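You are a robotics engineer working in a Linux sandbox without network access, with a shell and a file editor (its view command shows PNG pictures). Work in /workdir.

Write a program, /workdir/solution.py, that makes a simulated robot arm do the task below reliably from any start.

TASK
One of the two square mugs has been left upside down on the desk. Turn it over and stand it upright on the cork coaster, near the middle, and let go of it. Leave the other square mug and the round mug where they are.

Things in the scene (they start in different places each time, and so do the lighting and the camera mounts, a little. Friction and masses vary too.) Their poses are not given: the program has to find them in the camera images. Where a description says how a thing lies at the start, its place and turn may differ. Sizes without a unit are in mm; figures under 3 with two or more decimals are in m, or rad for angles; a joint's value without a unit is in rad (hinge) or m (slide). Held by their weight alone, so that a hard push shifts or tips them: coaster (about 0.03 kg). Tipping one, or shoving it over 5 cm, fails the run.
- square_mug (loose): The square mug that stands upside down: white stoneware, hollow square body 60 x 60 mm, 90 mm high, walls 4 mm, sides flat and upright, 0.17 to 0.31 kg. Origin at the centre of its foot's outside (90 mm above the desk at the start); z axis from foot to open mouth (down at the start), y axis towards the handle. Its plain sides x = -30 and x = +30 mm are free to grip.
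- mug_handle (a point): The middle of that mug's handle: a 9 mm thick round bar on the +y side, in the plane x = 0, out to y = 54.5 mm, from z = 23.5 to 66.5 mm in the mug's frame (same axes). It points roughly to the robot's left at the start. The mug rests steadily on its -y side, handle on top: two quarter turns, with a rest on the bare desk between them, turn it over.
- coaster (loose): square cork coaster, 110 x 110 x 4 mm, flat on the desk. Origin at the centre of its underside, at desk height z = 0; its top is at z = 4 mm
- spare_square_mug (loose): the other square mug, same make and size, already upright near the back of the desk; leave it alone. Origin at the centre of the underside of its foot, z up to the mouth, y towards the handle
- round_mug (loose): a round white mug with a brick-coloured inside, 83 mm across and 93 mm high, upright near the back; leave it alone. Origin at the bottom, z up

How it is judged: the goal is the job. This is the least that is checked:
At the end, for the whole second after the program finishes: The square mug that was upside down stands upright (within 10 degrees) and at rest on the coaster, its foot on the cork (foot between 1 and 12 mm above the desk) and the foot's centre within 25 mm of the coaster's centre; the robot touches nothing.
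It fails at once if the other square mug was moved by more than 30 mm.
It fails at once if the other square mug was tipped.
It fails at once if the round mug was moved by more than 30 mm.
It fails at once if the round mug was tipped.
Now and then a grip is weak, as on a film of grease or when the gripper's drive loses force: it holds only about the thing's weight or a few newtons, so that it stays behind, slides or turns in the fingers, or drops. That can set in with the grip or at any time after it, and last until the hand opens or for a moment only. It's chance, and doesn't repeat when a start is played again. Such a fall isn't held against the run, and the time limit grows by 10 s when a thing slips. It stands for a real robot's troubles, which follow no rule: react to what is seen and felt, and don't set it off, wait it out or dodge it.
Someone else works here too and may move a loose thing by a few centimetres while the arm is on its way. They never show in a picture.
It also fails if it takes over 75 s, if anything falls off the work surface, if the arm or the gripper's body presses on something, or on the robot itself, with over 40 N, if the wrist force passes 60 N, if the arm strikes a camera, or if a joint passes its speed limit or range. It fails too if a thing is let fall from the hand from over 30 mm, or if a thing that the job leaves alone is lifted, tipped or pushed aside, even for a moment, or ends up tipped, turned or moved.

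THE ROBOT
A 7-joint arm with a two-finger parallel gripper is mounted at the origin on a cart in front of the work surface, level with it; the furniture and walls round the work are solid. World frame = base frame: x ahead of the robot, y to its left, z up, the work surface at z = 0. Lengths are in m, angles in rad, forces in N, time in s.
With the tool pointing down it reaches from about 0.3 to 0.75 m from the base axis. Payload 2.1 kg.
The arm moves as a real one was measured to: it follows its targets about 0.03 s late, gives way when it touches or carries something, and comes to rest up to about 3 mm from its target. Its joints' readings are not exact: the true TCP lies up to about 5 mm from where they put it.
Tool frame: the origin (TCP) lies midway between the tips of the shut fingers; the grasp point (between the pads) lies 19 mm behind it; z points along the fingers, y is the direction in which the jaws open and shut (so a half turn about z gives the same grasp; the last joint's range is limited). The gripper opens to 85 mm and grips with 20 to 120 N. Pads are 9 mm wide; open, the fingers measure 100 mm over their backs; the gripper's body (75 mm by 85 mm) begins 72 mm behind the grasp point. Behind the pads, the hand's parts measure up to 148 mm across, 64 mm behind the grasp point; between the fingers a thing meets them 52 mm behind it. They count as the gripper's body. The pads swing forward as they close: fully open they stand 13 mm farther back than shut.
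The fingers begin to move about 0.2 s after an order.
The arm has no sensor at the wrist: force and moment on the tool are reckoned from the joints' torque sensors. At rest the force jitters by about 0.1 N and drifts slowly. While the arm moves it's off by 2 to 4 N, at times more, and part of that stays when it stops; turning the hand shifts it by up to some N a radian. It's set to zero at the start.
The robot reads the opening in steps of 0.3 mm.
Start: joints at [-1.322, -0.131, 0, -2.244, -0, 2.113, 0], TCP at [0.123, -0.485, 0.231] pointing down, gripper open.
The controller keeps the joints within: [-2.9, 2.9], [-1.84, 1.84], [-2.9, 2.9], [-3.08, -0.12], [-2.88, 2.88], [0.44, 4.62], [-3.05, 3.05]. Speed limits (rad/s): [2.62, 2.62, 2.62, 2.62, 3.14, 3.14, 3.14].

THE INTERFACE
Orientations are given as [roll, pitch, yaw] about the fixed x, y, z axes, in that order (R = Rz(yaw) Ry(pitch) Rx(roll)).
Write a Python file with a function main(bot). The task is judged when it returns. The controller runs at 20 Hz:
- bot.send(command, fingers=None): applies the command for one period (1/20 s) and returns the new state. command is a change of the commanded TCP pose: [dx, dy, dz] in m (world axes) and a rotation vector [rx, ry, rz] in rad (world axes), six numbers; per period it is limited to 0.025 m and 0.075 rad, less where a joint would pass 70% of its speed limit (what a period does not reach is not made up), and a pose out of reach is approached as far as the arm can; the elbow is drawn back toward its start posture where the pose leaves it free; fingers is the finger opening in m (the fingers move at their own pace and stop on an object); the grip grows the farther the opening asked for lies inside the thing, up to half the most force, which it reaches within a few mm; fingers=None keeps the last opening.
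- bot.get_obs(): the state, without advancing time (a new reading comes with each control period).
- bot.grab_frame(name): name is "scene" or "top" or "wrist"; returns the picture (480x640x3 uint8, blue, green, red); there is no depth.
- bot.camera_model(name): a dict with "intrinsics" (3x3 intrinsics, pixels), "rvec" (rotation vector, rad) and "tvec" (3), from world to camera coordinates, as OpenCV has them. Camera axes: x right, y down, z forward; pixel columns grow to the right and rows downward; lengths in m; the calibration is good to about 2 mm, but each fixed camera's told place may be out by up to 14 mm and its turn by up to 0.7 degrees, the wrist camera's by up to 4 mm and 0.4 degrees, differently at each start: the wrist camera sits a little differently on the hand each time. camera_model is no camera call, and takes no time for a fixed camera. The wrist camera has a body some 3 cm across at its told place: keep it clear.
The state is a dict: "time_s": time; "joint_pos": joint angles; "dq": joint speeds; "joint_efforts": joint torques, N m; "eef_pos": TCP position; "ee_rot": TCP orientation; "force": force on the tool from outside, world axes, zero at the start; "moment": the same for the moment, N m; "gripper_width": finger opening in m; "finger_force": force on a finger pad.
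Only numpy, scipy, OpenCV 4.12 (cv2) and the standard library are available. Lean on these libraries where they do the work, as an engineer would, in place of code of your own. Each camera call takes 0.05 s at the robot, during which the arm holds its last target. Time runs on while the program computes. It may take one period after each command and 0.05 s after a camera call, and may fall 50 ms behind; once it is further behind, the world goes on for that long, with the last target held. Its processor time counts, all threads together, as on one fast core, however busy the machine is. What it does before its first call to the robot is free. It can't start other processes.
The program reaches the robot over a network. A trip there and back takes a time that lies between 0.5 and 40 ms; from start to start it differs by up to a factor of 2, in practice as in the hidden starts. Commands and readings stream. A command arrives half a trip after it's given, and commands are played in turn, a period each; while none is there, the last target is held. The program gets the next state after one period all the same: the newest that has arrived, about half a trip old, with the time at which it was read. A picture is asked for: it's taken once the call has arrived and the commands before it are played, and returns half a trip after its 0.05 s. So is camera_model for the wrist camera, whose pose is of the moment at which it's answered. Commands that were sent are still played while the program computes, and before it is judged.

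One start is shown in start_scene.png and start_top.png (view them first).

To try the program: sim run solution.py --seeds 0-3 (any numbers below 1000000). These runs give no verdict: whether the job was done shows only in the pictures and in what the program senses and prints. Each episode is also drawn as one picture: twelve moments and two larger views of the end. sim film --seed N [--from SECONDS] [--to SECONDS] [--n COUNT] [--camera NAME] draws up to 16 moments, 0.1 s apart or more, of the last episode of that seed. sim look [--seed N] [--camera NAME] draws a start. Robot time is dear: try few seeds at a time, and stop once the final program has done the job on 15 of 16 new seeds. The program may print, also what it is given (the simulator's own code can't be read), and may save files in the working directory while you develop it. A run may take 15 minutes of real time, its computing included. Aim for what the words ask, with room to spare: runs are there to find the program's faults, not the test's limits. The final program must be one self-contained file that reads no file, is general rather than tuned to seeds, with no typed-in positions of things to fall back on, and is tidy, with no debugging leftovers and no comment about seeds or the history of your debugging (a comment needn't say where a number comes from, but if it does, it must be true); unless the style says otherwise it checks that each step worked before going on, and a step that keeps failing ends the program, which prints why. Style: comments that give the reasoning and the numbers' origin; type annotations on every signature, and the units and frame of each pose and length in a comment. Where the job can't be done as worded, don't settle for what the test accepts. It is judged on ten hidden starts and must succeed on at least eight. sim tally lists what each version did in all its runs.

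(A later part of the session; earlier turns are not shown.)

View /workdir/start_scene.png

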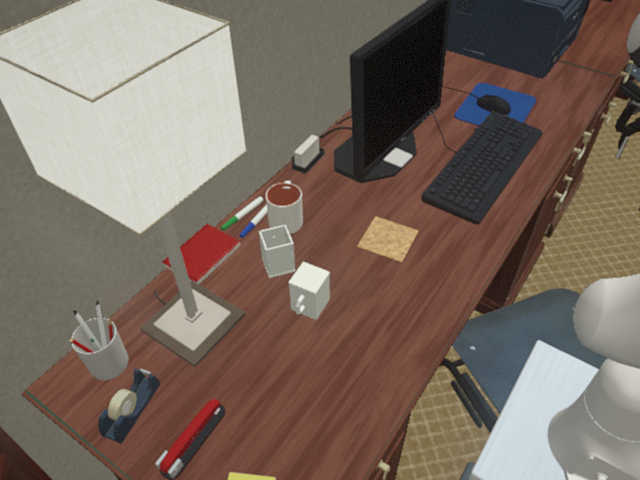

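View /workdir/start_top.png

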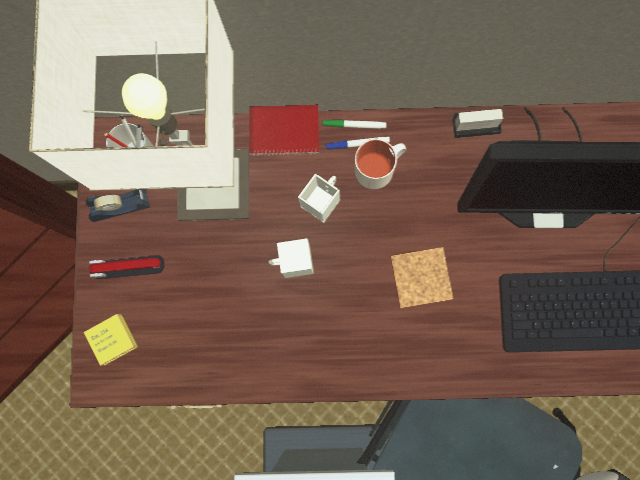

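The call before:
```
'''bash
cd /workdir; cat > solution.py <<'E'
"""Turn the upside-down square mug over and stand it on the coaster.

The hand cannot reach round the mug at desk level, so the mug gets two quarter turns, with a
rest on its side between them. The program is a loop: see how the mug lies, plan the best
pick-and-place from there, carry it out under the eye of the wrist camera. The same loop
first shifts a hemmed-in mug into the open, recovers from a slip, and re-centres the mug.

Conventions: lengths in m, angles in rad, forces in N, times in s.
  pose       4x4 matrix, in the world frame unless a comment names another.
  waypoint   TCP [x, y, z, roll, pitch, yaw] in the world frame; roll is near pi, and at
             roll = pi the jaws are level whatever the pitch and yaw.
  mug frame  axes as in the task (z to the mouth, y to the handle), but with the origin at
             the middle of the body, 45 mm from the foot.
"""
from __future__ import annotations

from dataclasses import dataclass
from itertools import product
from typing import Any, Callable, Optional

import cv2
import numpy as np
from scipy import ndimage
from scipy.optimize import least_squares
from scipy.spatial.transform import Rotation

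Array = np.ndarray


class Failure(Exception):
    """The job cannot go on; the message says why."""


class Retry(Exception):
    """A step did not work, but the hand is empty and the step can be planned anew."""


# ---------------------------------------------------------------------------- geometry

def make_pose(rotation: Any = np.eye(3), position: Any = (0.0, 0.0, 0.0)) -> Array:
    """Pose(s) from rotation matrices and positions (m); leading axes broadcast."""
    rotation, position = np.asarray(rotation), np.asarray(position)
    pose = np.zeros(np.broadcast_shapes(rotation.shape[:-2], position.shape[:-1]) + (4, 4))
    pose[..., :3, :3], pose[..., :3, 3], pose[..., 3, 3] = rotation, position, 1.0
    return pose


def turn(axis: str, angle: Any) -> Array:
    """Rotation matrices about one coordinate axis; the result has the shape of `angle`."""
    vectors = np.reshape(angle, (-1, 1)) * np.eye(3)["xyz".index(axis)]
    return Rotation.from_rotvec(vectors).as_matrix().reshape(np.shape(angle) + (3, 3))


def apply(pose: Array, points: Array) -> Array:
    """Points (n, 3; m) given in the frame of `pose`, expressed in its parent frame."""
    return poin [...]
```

    path = line(start, to_waypoints(goal @ np.linalg.inv(held), near_yaw), 18)
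    mug = to_poses(path) @ held[..., None, :, :]
    middle = line(mug[..., 0, :3, 3], mug[..., -1, :3, 3], 18)
    middle[..., 2] = mug[..., 2, 3] - lowest(mug) + CARRY_GAP + COASTER_TOP
    path[..., :3] += middle - mug[..., :3, 3]
    return np.concatenate([line(start, path[..., 0, :], 3)[..., :-1, :], path], -2)


def durations(path: Array, speed: tuple[float, float]) -> Array:
    """Time (s) for each leg of path(s) of waypoints."""
    legs = np.diff(path, axis=-2)
    return np.maximum(np.linalg.norm(legs[..., :3], axis=-1) / speed[0],
                      np.linalg.norm(legs[..., 3:], axis=-1) / speed[1])


def tightness(gap: Array) -> Array:
    """Cost (s) of passing an obstacle with `gap` (m) to spare: 10 mm is about worth an extra step."""
    return np.where(gap > 0, 25 * (1 - np.minimum(gap, 0.03) / 0.03) ** 2, np.inf)


@dataclass
class Plan:
    route: Array  # waypoints to the stand-off before the grasp
    grasp: Array  # TCP pose in the mug's frame
    goal: Array   # the mug's pose at rest afterwards
    on_coaster: bool
    turns: bool   # False if the mug is only shifted
    cost: float   # s, with the steps still to come


class Planner:
    """Chooses among sampled motions, by their time and by their distance from obstacles."""

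    def __init__(self, scene: Scene) -> None:
        self.scene = scene

    def hand_gap(self, poses: Array, with_mug: bool = False) -> Array:
        """Room (m) round the hand at TCP poses."""
        centres, radii = apply(poses, HAND_SPHERES[:, :3]), HAND_SPHERES[:, 3]
        # The desk's height is known, so a third of the room is as good as room to anything else.
        desk = 3 * (centres[..., 2] - radii - 0.005)
        base = np.linalg.norm(centres[..., :2], axis=-1) - radii - 0.15  # the robot's own column
        things = self.scene.clearance(centres, with_mug) - radii
        return np.minimum(np.minimum(desk, base), things).min(-1)

    def path_cost(self, joints: Array, paths: Array, with_mug: bool = False,
                  held: Optional[Array] = None) -> tuple[Array, Array]:
        """Cost (s) of the risks on paths (n, k, 6) from `joints`, and the joints at their ends."""
        poses = to_poses(paths)
        predicted = predict_joints(joints, poses)
        followed = ~np.isnan(predicted).any((1, 2))
        predicted = np.nan_to_num(predicted)
        frames = link_frames(predicted.reshape(-1, 7)).reshape(paths.shape[:2] + (7, 4, 4))
        gap = self.hand_gap(poses, with_mug)
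        bodies = [(frames[:, :, link], spheres) for link, spheres in ARM_SPHERES.items()]
        if held is not None:
            bodies.append((poses @ held[:, None], MUG_SPHERES))
        for frame, spheres in bodies:
            gap = np.minimum(gap, (self.scene.clearance(apply(frame, spheres[:, :3])) - spheres[:, 3]).min(-1))
        # However tight the start is, a path that does not make it tighter must stay allowed.
        gap = gap.min(1) + np.maximum(0.003 - gap[:, 0], 0)
        # 0.1 rad from a joint's limit counts as touching, 0.4 rad as well clear.
        travel = np.minimum(predicted - JOINT_LOW, JOINT_HIGH - predicted)[:, 1:].min((1, 2))
        cost = tightness(gap) + 0.4 * tightness((travel - 0.1) / 10)
        return np.where(followed, cost, np.inf), predicted[:, -1]

    def routes(self, start: Array, joints: Array, goals: Array) -> tuple[Array, Array, Array]:
        """The best free path to each TCP pose, with its cost (s) and final joints."""
        rises = np.array([0.0, 0.06, 0.13])
        paths = arc(start, np.repeat(to_waypoints(goals), len(rises), 0), np.tile(rises, len(goals)))
        cost, ends = self.path_cost(joints, paths, with_mug=True)
        cost = cost + durations(paths, FREE_SPEED).sum(1)
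        best = cost.reshape(len(goals), -1).argmin(1) + len(rises) * np.arange(len(goals))
        return paths[best], cost[best], ends[best]

    def lookout(self, start: Array, joints: Array, mount: Array, intrinsics: Array,
                avoid: Optional[Array] = None) -> Array:
        """Path to a view from above of the mug and, if possible, its neighbours and the coaster.

        `mount` is the wrist camera's pose in the tool frame; `avoid` a TCP pose already tried.
        """
        scene = self.scene
        mug = scene.mug.position
        sight = mount[:3, :3] @ np.linalg.solve(intrinsics, [320, 160, 1])  # mid of the clear rows
        aims = [mug + share * (thing.position - mug) for thing, share in
                [(scene.mug, 0), (scene.coaster, 0.25), (scene.coaster, 0.5), (scene.spare, 0.3)]]
        options = np.array([[*aim, np.pi, pitch, yaw, distance] for aim, pitch, yaw, distance in product(
            aims, np.radians([-30, -15, 0, 15, 30]), np.radians(np.arange(-150, 151, 30)), (0.36, 0.46))])
        poses = to_poses(options[:, :6]) @ make_pose(position=-mount[:3, 3] - options[:, 6:] * sight)
        to_camera = np.linalg.inv(poses @ mount)

        def unseen(thing: Thing, size: float) -> Array:
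            rim = thing.position + size * np.array([[1, 0, 0], [-1, 0, 0], [0, 1, 0], [0, -1, 0]])
            local = apply(to_camera, rim) @ intrinsics.T
            pixels = local[..., :2] / local[..., 2:]
            return ((pixels < 0) | (pixels > [640, 305])).any(-1).mean(-1)  # fingers below row 305

        cost = 60 * unseen(scene.mug, 0.085) + 8 * unseen(scene.coaster, 0.06)
        for thing in (scene.spare, scene.round):
            cost += (12 if np.linalg.norm(thing.position - mug) < 0.17 else 1) * unseen(thing, 0.05)
        # Seen from within about 30 degrees of the vertical, the handle sticks out of the outline.
        to_eye = (poses @ mount)[:, :3, 3] - mug
        cost += 12 * np.maximum(np.arccos(to_eye[:, 2] / np.linalg.norm(to_eye, axis=1)) - 0.3, 0)
        if avoid is not None:
            cost += 10 * (np.einsum("nij,ij->n", poses[:, :3, :3], avoid[:3, :3]) > 2.5)
        rough = (cost + tightness(self.hand_gap(poses, True))
                 + durations(line(start, to_waypoints(poses), 2), FREE_SPEED)[:, 0])
        for batch in np.split(np.argsort(rough)[:120], 4):
            paths, route_cost, _ = self.routes(start, joints, poses[batch])
            total = route_cost + cost[batch]
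            if np.isfinite(total.min()):
                return paths[np.argmin(total)]
        raise Failure("no free way to a view of the mug")

    def rest_places(self) -> tuple[Array, Array]:
        """Open places on the bare desk (world, m), and their costs (s)."""
        # The middle of the reach, which leaves room for the wrist on every side.
        places = box_corners(np.arange(0.43, 0.6, 0.04), np.arange(-0.24, 0.25, 0.04), [0.04])
        coaster = self.scene.coaster.position
        offset = np.linalg.norm(places[:, :2] - coaster[:2], axis=1)
        onward = self.scene.clearance(np.linspace(places, coaster + [0, 0, 0.05], 6)[:-1]).min(0)
        # The coaster's corner reaches 78 mm from its middle, and a lying mug's 54 mm.
        cost = (tightness(self.scene.clearance(places) - 0.08) + tightness(offset - 0.135)
                + np.minimum(tightness(onward - 0.06), STEP_COST))
        detour = offset + np.linalg.norm(places[:, :2] - self.scene.mug.position[:2], axis=1)
        best = np.argsort(cost + detour / CARRY_SPEED[0])[:14]
        return places[best], cost[best] + offset[best] / CARRY_SPEED[0]

    def next_pick_cost(self, poses: Array) -> Array:
        """Rough cost (s) of picking the mug up again from these poses, for its next turn."""
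        # The hand will lean 45 degrees over the handle of a standing mug, else over the mouth.
        side = np.where(abs(poses[:, 2:3, 2]) > 0.7, poses[:, :3, 1], poses[:, :3, 2])
        out = (side + [0, 0, 1]) / np.sqrt(2)
        points = poses[:, None, :3, 3] + np.array([0.1, 0.2, 0.3, 0.4])[:, None] * out[:, None]
        gap = (self.scene.clearance(points) - [0.07, 0.07, 0.1, 0.1]).min(1)
        reach = np.linalg.norm(points[:, 2, :2], axis=1)  # of the wrist; easiest at 0.4 to 0.62 m
        return np.minimum(tightness(gap), 2 * STEP_COST) + 100 * np.maximum(abs(reach - 0.51) - 0.11, 0)

    def goals(self, may_shift: bool) -> list[tuple[Array, Array, bool, bool]]:
        """Kinds of next resting pose: poses, cost (s) of what is left, on the coaster?, turned?"""
        now = self.scene.mug.pose[:3, :3]
        inverted, upright, handle_up = now[2, 2] < -0.7, now[2, 2] > 0.7, now[2, 1] > 0.7
        kinds = []
        if not inverted:
            poses = resting(turn("z", np.radians(np.arange(0, 360, 15))),
                            self.scene.coaster.position, COASTER_TOP)
            kinds.append((poses, np.zeros(len(poses)), True, True))
        places, place_cost = self.rest_places()
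        rests = [(HANDLE_UP, 1, True)] if inverted else []
        if may_shift and not upright:
            rests.append((HANDLE_UP if handle_up else levelled(now), 2 if inverted else 1, False))
        for rotation, steps_left, turns in rests:
            yaws = turn("z", np.radians(np.arange(0, 360, 20)))
            poses = resting(yaws[:, None] @ rotation, places).reshape(-1, 4, 4)
            cost = np.tile(place_cost, len(yaws)) + self.next_pick_cost(poses) + steps_left * STEP_COST
            kinds.append((poses, cost, False, turns))
        return kinds

    def pick_and_place(self, start: Array, joints: Array, may_shift: bool) -> Optional[Plan]:
        """The cheapest next step for the hand at waypoint `start`; None if there is none."""
        best: Optional[Plan] = None
        picks = self.scene.mug.pose @ GRASPS
        pick_cost = GRASP_COSTS + self._tilt_cost(picks)
        rough = pick_cost + tightness(np.minimum(self.hand_gap(picks), self.hand_gap(backed_off(picks, STANDOFF))))
        for goals, goal_cost, on_coaster, turns in self.goals(may_shift):
            grasp_cost = self._tilt_cost(goals[0] @ GRASPS)
            usable = np.argsort(rough + grasp_cost)[:14]
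            usable = usable[np.isfinite((rough + grasp_cost)[usable])]
            if not len(usable) or (best and best.cost < goal_cost.min() + rough[usable].min() + 4):
                continue
            routes, cost, ends = self.routes(start, joints, backed_off(picks[usable], STANDOFF))
            at_mug = to_waypoints(picks[usable], routes[:, -1, 5])
            approach_cost, ends = self.path_cost(ends, line(routes[:, -1], at_mug, 10)[:, ::-1][:, ::-1])
            cost = cost + approach_cost + (pick_cost + grasp_cost)[usable]

            # Pair every grasp with every goal, and check the arm only for the promising pairs.
            places = goals @ GRASPS[usable, None]
            cost = cost[:, None] + goal_cost
            travel = durations(line(at_mug[:, None], to_waypoints(places), 2), CARRY_SPEED)[..., 0]
            promise = cost + 1.3 * travel + tightness(np.minimum(
                self.hand_gap(places), self.hand_gap(backed_off(places, STANDOFF))))
            pairs = np.argsort(promise, axis=1)[:, :16] + len(goals) * np.arange(len(usable))[:, None]
            pairs = pairs.ravel()[np.argsort(promise.ravel()[pairs.ravel()])][:80]
            grasp, goal = np.unravel_index(pairs, promise.shape)
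            held = np.linalg.inv(GRASPS[usable[grasp]])
            carries = carry_path(at_mug[grasp], held, goals[goal])
            carry_cost, over = self.path_cost(ends[grasp], carries, held=held)
            down, away = (to_waypoints(backed_off(places[grasp, goal], d), carries[:, -1, 5])
                          for d in (0, STANDOFF))
            leave_cost, _ = self.path_cost(over, np.hstack([line(carries[:, -1], down, 4), line(down, away)]))
            total = (cost[grasp, goal] + carry_cost + leave_cost
                     + 1.3 * durations(carries, CARRY_SPEED).sum(1))  # pictures add 30 %
            i = int(np.argmin(total))
            if total[i] < (best.cost if best else np.inf):
                best = Plan(routes[grasp[i]], GRASPS[usable[grasp[i]]], goals[goal[i]],
                            on_coaster, turns, float(total[i]))
        return best

    @staticmethod
    def _tilt_cost(poses: Array) -> Array:
        """Cost (s) of the hand's lean at TCP poses: free up to 45 degrees."""
        lean = tilt(poses)
        return np.where(lean < MAX_TILT, 8 * np.maximum(lean - np.pi / 4, 0), np.inf)


# ---------------------------------------------------------------------------- moving

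OPEN, SHUT = 0.085, 0.045  # m; SHUT lies far enough inside the 60 mm mug for the full grip
HOLDING_WIDTH = 0.054      # m; below this the mug is not between the pads
BUMP_FORCE = 22.0          # N: twice the largest false reading seen, half the allowed force


class Arm:
    """Smooth, guarded motion and wrist pictures."""

    def __init__(self, bot: Any) -> None:
        self.bot = bot
        self.state = bot.get_obs()
        self.intrinsics, camera = camera_of(bot, "wrist")
        self.mount = np.linalg.inv(self.pose) @ camera  # wrist camera in the tool frame

    @property
    def pose(self) -> Array:  # of the TCP
        return to_poses(np.concatenate([self.state["eef_pos"], self.state["ee_rot"]]))

    @property
    def waypoint(self) -> Array:  # its yaw unwound to agree with the last joint
        return to_waypoints(self.pose, wrist_bearing(self.pose) - self.joints[6])

    @property
    def joints(self) -> Array:
        return np.asarray(self.state["joint_pos"])

    @property
    def holding(self) -> bool:
        return HOLDING_WIDTH < self.state["gripper_width"] < 0.075

    def wait(self, fingers: Optional[float] = None) -> None:
        """Hold still for one period; `fingers` is a new opening (m)."""
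        self.state = self.bot.send(np.zeros(6), fingers)

    def settle(self) -> None:
        """Wait until the TCP moves at under 10 mm/s, so that readings and pictures agree."""
        calm = 0
        for _ in range(15):
            before = self.pose
            self.wait()
            distance, angle = difference(before, self.pose)
            calm = calm + 1 if distance < 0.0005 and angle < 0.002 else 0
            if calm == 2:
                return

    def set_fingers(self, opening: float) -> None:
        """Order an opening (m) and wait until the fingers have stopped."""
        widths = []
        for _ in range(30):
            self.wait(opening)
            widths.append(self.state["gripper_width"])
            if len(widths) > 7 and np.ptp(widths[-3:]) < 0.0005:  # they start after 0.2 s
                return

    def follow(self, path: Array, speed: tuple[float, float],
               stop: Optional[Callable[[int], bool]] = None) -> bool:
        """Run along waypoints that begin at the present pose; False if `stop(period)` ended it.

        The arm is at rest between moves and is sent differences only, so each move also
        makes up for what the last one fell short.
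        """
        joints = predict_joints(self.joints, to_poses(path)[None])[0]
        # The controller drops motion beyond 70 % of a joint's speed: plan for half.
        joint_time = np.nan_to_num(abs(np.diff(joints, axis=0)) / (0.5 * JOINT_SPEED)).max(1)
        times = np.cumsum(np.r_[0, np.maximum(durations(path, speed), joint_time) + 1e-6])
        ticks = np.arange(-8, times[-1] / PERIOD + 9) * PERIOD
        samples = np.column_stack([np.interp(ticks, times, column) for column in path.T])
        # A moving average over 0.45 s, near the period of the arm's sway, softens start and stop.
        poses = to_poses(ndimage.uniform_filter1d(samples, 9, axis=0)[4:-4])
        spins = Rotation.from_matrix(poses[1:, :3, :3] @ np.swapaxes(poses[:-1, :3, :3], 1, 2))
        commands = np.hstack([np.diff(poses[:, :3, 3], axis=0), spins.as_rotvec()])
        for period, command in enumerate(commands):
            self.state = self.bot.send(command)
            if np.linalg.norm(self.state["force"]) > BUMP_FORCE:
                for earlier in commands[period::-1][:12]:  # give way, back along the path
                    self.state = self.bot.send(-earlier)
                self.settle()
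                raise Retry("the arm bumped into something")
            if stop and stop(period):
                self.settle()
                return False
        self.settle()
        return True

    def line_to(self, pose: Array) -> Array:
        """Waypoints from here straight to a TCP pose close by."""
        start = self.waypoint
        return line(start, to_waypoints(pose, start[5]))

    def rise(self, height: float, speed: tuple[float, float] = NEAR_SPEED,
             stop: Optional[Callable[[int], bool]] = None) -> bool:
        """Move straight up by `height` (m), or down if it is negative."""
        return self.follow(self.line_to(make_pose(position=[0, 0, height]) @ self.pose), speed, stop)

    def look(self) -> View:
        """A wrist picture, with the grey fingers masked out."""
        view = View(self.bot.grab_frame("wrist"), self.intrinsics, self.pose @ self.mount)
        half = self.state["gripper_width"] / 2
        for sign in (-1, 1):  # boxes in the tool frame (m), widened for the camera's error
            view.hide(apply(self.pose, box_corners(
                (-0.014, 0.014), (sign * (half - 0.003), sign * (half + 0.02)), (-0.065, 0.0))))
        return view


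def camera_of(bot: Any, name: str) -> tuple[Array, Array]:
    """A camera's intrinsics (pixels) and its pose in the world."""
    model = bot.camera_model(name)
    from_world = make_pose(Rotation.from_rotvec(np.ravel(model["rvec"])).as_matrix(), np.ravel(model["tvec"]))
    return np.asarray(model["intrinsics"]), np.linalg.inv(from_world)


# ---------------------------------------------------------------------------- the job

CENTRED = 0.012      # m from the coaster's middle; about half of what counts as near it
SLIP = (0.008, np.radians(9))  # a held mug that moves more than this (m, rad) is gripped anew
MAX_SETBACKS = 6


class Job:
    """The loop of looking, planning and acting."""

    def __init__(self, bot: Any) -> None:
        self.arm = Arm(bot)
        self.scene = Scene(*(View(bot.grab_frame(name), *camera_of(bot, name)) for name in ("top", "scene")))
        self.planner = Planner(self.scene)
        self.gripped = self.held = np.eye(4)  # mug in the tool frame: at the grip, and now
        self.in_sight = False                 # did the last picture show the mug in the hand?

    def say(self, text: str) -> None:
        print(f"{self.arm.state['time_s']:5.1f} s  {text}")

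    def run(self) -> None:
        self.survey(lost=False)
        if self.scene.mug.pose[2, 2] > 0:
            raise Failure("the mug that looked upside down from afar is open at the top")
        setbacks, shifted = 0, False
        for _ in range(MAX_SETBACKS + 6):
            if self.finished():
                return
            try:
                shifted = not self.move_mug(shifted)
            except Retry as reason:
                setbacks += 1
                self.say(f"setback: {reason}")
                if setbacks >= MAX_SETBACKS:
                    raise Failure(f"{setbacks} setbacks, the last being that {reason}") from None
                if not self.look_at_mug():
                    self.survey(lost=True)
        raise Failure("the mug keeps ending up where it should not")

    def finished(self) -> bool:
        """Does the mug stand in the middle of the coaster? In doubt, look again from above."""
        mug, coaster = self.scene.mug, self.scene.coaster
        if mug.pose[2, 2] < 0.9 or np.linalg.norm((mug.position - coaster.position)[:2]) > 0.05:
            return False
        self.survey(lost=False)
        offset = np.linalg.norm((mug.position - coaster.position)[:2])
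        self.say(f"the mug's middle is {1000 * offset:.0f} mm from the coaster's")
        return mug.pose[2, 2] > 0.9 and offset < CENTRED and coaster.error < CENTRED

    def look_at_mug(self) -> bool:
        """Update the scene from where the hand is; say whether the mug is about as expected."""
        view = self.arm.look()
        if not self.scene.update(view):
            return False
        self.check_ends(view)
        return True

    def check_ends(self, view: View) -> None:
        """Swap the mug's mouth and foot if the visible end plainly says so."""
        contrast, end = end_contrast(view, self.scene.mug.pose)
        if (end > 0 and contrast < 0.05) or (end < 0 and contrast > 0.25):
            self.say("the mug's mouth is at the other end")
            self.scene.mug.pose = self.scene.mug.pose @ END_FOR_END

    def survey(self, lost: bool) -> None:
        """Look at the mug from above; if it is `lost`, assume nothing about how it lies."""
        arm, tried = self.arm, None
        for _ in range(3):
            arm.follow(self.planner.lookout(arm.waypoint, arm.joints, arm.mount, arm.intrinsics, tried),
                       FREE_SPEED)
            view, tried = arm.look(), arm.pose
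            if (not lost and self.scene.update(view)) or (self.scene.recover(view) and self.scene.update(view)):
                self.check_ends(view)
                return
        raise Failure("the mug cannot be found from three viewpoints")

    def move_mug(self, just_shifted: bool) -> bool:
        """One pick-and-place; say whether it turned the mug or took it to the coaster."""
        arm = self.arm
        plan = self.planner.pick_and_place(arm.waypoint, arm.joints, may_shift=not just_shifted)
        if plan is None and just_shifted:
            plan = self.planner.pick_and_place(arm.waypoint, arm.joints, may_shift=True)
        if plan is None:
            raise Failure("there is no way to move the mug without touching something else")
        self.say("taking the mug to the coaster" if plan.on_coaster else
                 "laying the mug on its side" if plan.turns else "shifting the mug into the open")
        self.approach(plan)
        try:
            self.grip()
            self.carry(plan)
            self.lower(COASTER_TOP * plan.on_coaster)
        except Retry:
            self.put_down()
            self.release()
            raise
        self.release()
        if not self.look_at_mug():
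            self.survey(lost=True)
        return plan.turns

    def approach(self, plan: Plan) -> None:
        """Bring the open fingers round the mug, aiming anew from two pictures on the way."""
        arm, scene = self.arm, self.scene
        things = (scene.mug, scene.spare, scene.round)
        planned = [(thing.pose, thing.error) for thing in things]
        arm.follow(plan.route, FREE_SPEED)
        for remaining in (0.055, 0.0):  # m; at the first, the fingertips are just short of the mug
            seen = self.look_at_mug()
            target = scene.mug.pose @ plan.grasp
            shifts = [difference(thing.pose, pose)[0] - error for thing, (pose, error) in zip(things, planned)]
            if (not seen or max(shifts) > 0.012 or difference(scene.mug.pose, planned[0][0])[1] > 0.2
                    or self.planner.hand_gap(target) < -0.002):
                if not remaining:
                    self.back_off(0.045)
                raise Retry("things are not where they were")
            if not remaining and abs(apply(np.linalg.inv(arm.pose), target[None, :3, 3])[0, 1]) > 0.004:
                arm.follow(arm.line_to(backed_off(target, 0.055)), NEAR_SPEED)  # centre first
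            arm.follow(arm.line_to(backed_off(target, remaining)), NEAR_SPEED)

    def grip(self) -> None:
        """Shut the fingers, and note how the mug sits between them."""
        arm, mug = self.arm, self.scene.mug
        arm.set_fingers(SHUT)
        match = fit(arm.look(), SQUARE, mug.pose)  # the fingers have centred it
        if match.good:
            mug.pose = match.pose
        self.gripped = self.held = np.linalg.inv(arm.pose) @ mug.pose
        self.in_sight = match.good
        if not arm.holding or not match.good:
            raise Retry("the mug is not properly between the fingers")

    def slipped(self) -> bool:
        """Measure the mug's pose in the hand; say whether it has moved too much there."""
        view, tool = self.arm.look(), self.arm.pose
        match = fit(view, SQUARE, tool @ self.held, jaws=tool[:3, 1])
        # With nothing but white or dark things behind the mug, a picture shows neither.
        self.in_sight = match.good
        if match.good:
            self.held = np.linalg.inv(tool) @ match.pose
        distance, angle = difference(self.held, self.gripped)
        return match.refuted > 0.07 or distance > SLIP[0] or angle > SLIP[1]

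    def carry(self, plan: Plan) -> None:
        """Take the mug to just above its goal, with a picture every 0.3 s on the way."""
        arm, scene, goal = self.arm, self.scene, plan.goal.copy()

        def losing_it(period: int) -> bool:
            return not arm.holding or (period % 6 == 5 and self.slipped())

        if plan.on_coaster:
            goal[:2, 3] = scene.coaster.position[:2]
        start = arm.waypoint
        path = carry_path(start, self.held, goal, to_waypoints(plan.goal @ plan.grasp)[5])
        if not arm.follow(path, CARRY_SPEED, losing_it) or self.slipped():
            raise Retry("the mug slipped in the fingers")
        if plan.on_coaster:  # it may have been moved meanwhile
            scene.track_coaster(arm.look())
            goal[:2, 3] = scene.coaster.position[:2]
        hover = make_pose(position=[0, 0, CARRY_GAP + COASTER_TOP]) @ goal @ np.linalg.inv(self.held)
        distance, angle = difference(hover, arm.pose)
        if distance > 0.005 or angle > 0.035:
            path = arm.line_to(hover)
            if np.isfinite(self.planner.path_cost(arm.joints, path[None], held=self.held[None])[0][0]):
                if not arm.follow(path, CARRY_SPEED, losing_it) or self.slipped():
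                    raise Retry("the mug slipped in the fingers")

    def lower(self, floor: float) -> None:
        """Lower the mug until it is felt to stand on the surface at world height `floor` (m)."""
        arm = self.arm

        def gap() -> float:  # m under the mug, good to about 8 mm
            return float(lowest(arm.pose @ self.held)) - floor

        if gap() > 0.016:
            arm.rise(0.011 - gap(), (0.06, 0.2), lambda _: not arm.holding)
        unloaded = arm.state["force"][2]

        def landed(_: int) -> bool:
            # The reading shifts by up to about 3 N as the arm starts to move.
            return not arm.holding or arm.state["force"][2] - unloaded > (5 if gap() < 0.008 else 9)

        depth = min(gap() + 0.01, arm.pose[2, 3] - 0.008)
        felt = depth > 0 and not arm.rise(-depth, TOUCH_SPEED, landed)
        if not felt:  # a weak grip lets the mug slide up in the fingers without a push
            self.slipped()
            if self.in_sight and gap() > 0.012:
                raise Retry("the mug did not reach the surface")

    def find_in_hand(self) -> bool:
        """Look for a mug that has slid or swung far in the fingers; say whether it was found."""
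        view, tool = self.arm.look(), self.arm.pose
        pads = tool @ make_pose(position=[0, 0, -0.025])
        swings = make_pose(turn("y", np.radians(np.arange(-60, 61, 10))))
        poses = pads @ swings @ np.linalg.inv(pads) @ tool @ self.held
        slides = box_corners(np.arange(-0.03, 0.031, 0.01), [0], np.arange(-0.01, 0.041, 0.01))
        poses = (make_pose(position=slides @ tool[:3, :3].T)[:, None] @ poses).reshape(-1, 4, 4)
        poses = poses[lowest(poses) > -0.012]
        starts = sorted(poses, key=lambda pose: -judge_roughly(view, pose))[:5] + [tool @ self.held]
        best = max((fit(view, SQUARE, start, jaws=tool[:3, 1]) for start in starts), key=lambda m: m.score)
        if best.good:
            self.held = np.linalg.inv(tool) @ best.pose
        return best.good

    def put_down(self) -> None:
        """After a slip, bring the mug down where it is, if possible flat on its nearest face."""
        arm = self.arm
        if not arm.holding:
            return
        if not self.find_in_hand():
            arm.rise(min(0.03 - arm.pose[2, 3], 0), TOUCH_SPEED, self._push_from_below())
            return
        mug = arm.pose @ self.held
        flat = resting(levelled(mug[:3, :3]), mug[:3, 3])
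        if difference(mug, flat)[1] > 0.12:
            start = arm.waypoint
            path = carry_path(start, self.held, flat, start[5])
            path[1:, 2] -= CARRY_GAP / 2
            cost = self.planner.path_cost(arm.joints, path[None], held=self.held[None])[0][0]
            if np.isfinite(cost) and tilt(to_poses(path[-1])) < MAX_TILT:
                arm.follow(path, CARRY_SPEED, lambda _: not arm.holding)
                if not arm.holding or not self.find_in_hand():
                    return self.put_down() if arm.holding else None
        if lowest(arm.pose @ self.held) > 0.004:
            self.lower(0.0)

    def _push_from_below(self) -> Callable[[int], bool]:
        unloaded = self.arm.state["force"][2]
        return lambda _: not self.arm.holding or self.arm.state["force"][2] - unloaded > 6

    def release(self) -> None:
        """Open the fingers and draw them clear of the mug."""
        arm = self.arm
        mug = arm.pose @ self.held
        self.scene.mug.pose = resting(levelled(mug[:3, :3]), mug[:3, 3])
        arm.set_fingers(OPEN)
        if arm.state["gripper_width"] < 0.075:
            raise Failure("the fingers do not open")
        self.back_off(STANDOFF)

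    def back_off(self, distance: float) -> None:
        """Draw the hand back along the fingers by `distance` (m)."""
        self.arm.follow(self.arm.line_to(backed_off(self.arm.pose, distance)), (0.2, 0.7))


def judge_roughly(view: View, pose: Array) -> float:
    return judge(view, SQUARE, pose).score


def main(bot: Any) -> None:
    try:
        job = Job(bot)
        job.run()
        job.say("done: the mug stands upright on the coaster")
    except (Failure, Retry) as reason:
        print(f"stopped: {reason}")
E
cat > t7.py <<'E'
import solution as S, pickle, numpy as np, cv2, time
np.set_printoptions(precision=3,suppress=True,linewidth=170)
class B:
    def __init__(s,D): s.D=D
    def camera_model(s,n): return s.D[n][1]
    def grab_frame(s,n): return s.D[n][0]
    def get_obs(s): return s.D['obs']
def load(i):
    b=B(pickle.load(open(f'd/p{i}.pkl','rb')))
    return b,[S.View(b.grab_frame(n),*S.camera_of(b,n)) for n in('top','scene')]
if __name__=='__main__':
  out=[];occ=[]
  for i in range(10):
    b,V=load(i);t=time.process_time();sc=S.Scene(*V);t=time.process_time()-t
    c=[[round(S.end_contrast(V[0],m.pose)[0],2),round(S.end_contrast(V[1],S.search(V[1],S.SQUARE,S.poses_around(m.pose,.05,np.zeros(1)),1)[0].pose)[0],2)] for m in(sc.mug,sc.spare)]
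    hi=S.GRID[(sc.field<0)&(S.GRID[...,2]>.35)&(S.GRID[...,1]>0)]
    print(i,round(t,2),sc.mug.position,sc.spare.position,sc.round.position,sc.coaster.position,c,[round(S.judge(V[0],m.shape,m.pose).score,2) for m in(sc.mug,sc.spare,sc.round)],hi.min(0),hi.max(0))
    im=b.grab_frame('top').copy()
    for m,col in((sc.mug,(0,255,0)),(sc.spare,(255,0,0)),(sc.round,(255,0,255))):
        cv2.drawContours(im,cv2.findContours(V[0].silhouette(m.shape,m.pose),0,1)[0],-1,col,1)
    cv2.polylines(im,[np.int32(V[0].project(S.apply(sc.coaster.pose,.055*np.array([[1,1,0],[1,-1,0],[-1,-1,0],[-1,1,0]])))[0])],True,(255,255,0))
    out.append(im[100:380,150:530])
    occ.append(np.hstack([np.pad(cv2.resize(np.uint8((sc.field<0)[::-1,::-1,k]*255),None,fx=2,fy=2,interpolation=0),3,constant_values=128) for k in (2,10,20,30,38,45,55)]))
  cv2.imwrite('d/m.png',np.vstack([np.hstack(out[:5]),np.hstack(out[5:])]));cv2.imwrite('d/a.png',np.vstack(occ))
E
OMP_NUM_THREADS=1 python3 t7.py
```

View /workdir/d/m.png

View /workdir/d/a.png

```text
0 0.69 [0.544 0.001 0.046] [0.709 0.039 0.044] [ 0.778 -0.211  0.023] [ 0.554 -0.16   0.004] [[0.01, 0.02], [0.53, 0.31]] [1.0, 1.0, 1.0] [0.58  0.07  0.355] [0.9   0.34  0.695]
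1 0.51 [0.481 0.193 0.019] [0.682 0.009 0.014] [ 0.726 -0.107  0.003] [ 0.502 -0.213  0.004] [[0.0, 0.01], [0.53, 0.21]] [0.91, 1.0, 0.91] [0.57  0.08  0.355] [0.9   0.36  0.685]
2 0.37 [ 0.601 -0.07   0.018] [0.712 0.008 0.006] [ 0.725 -0.138  0.006] [ 0.423 -0.172  0.004] [[0.0, 0.03], [0.53, 0.36]] [1.0, 1.0, 0.99] [0.58  0.07  0.355] [0.9   0.35  0.695]
Traceback (most recent call last):
  File "/workdir/t7.py", line 14, in <module>
    b,V=load(i);t=time.process_time();sc=S.Scene(*V);t=time.process_time()-t
                                         ~~~~~~~^^^^
  File "/workdir/solution.py", line 387, in __init__
    self.round = Thing(self._find_round(top), ROUND)
                       ~~~~~~~~~~~~~~~~^^^^^
  File "/workdir/solution.py", line 403, in _find_round
    raise Failure("the top camera shows no round mug")
solution.Failure: the top camera shows no round mug
```

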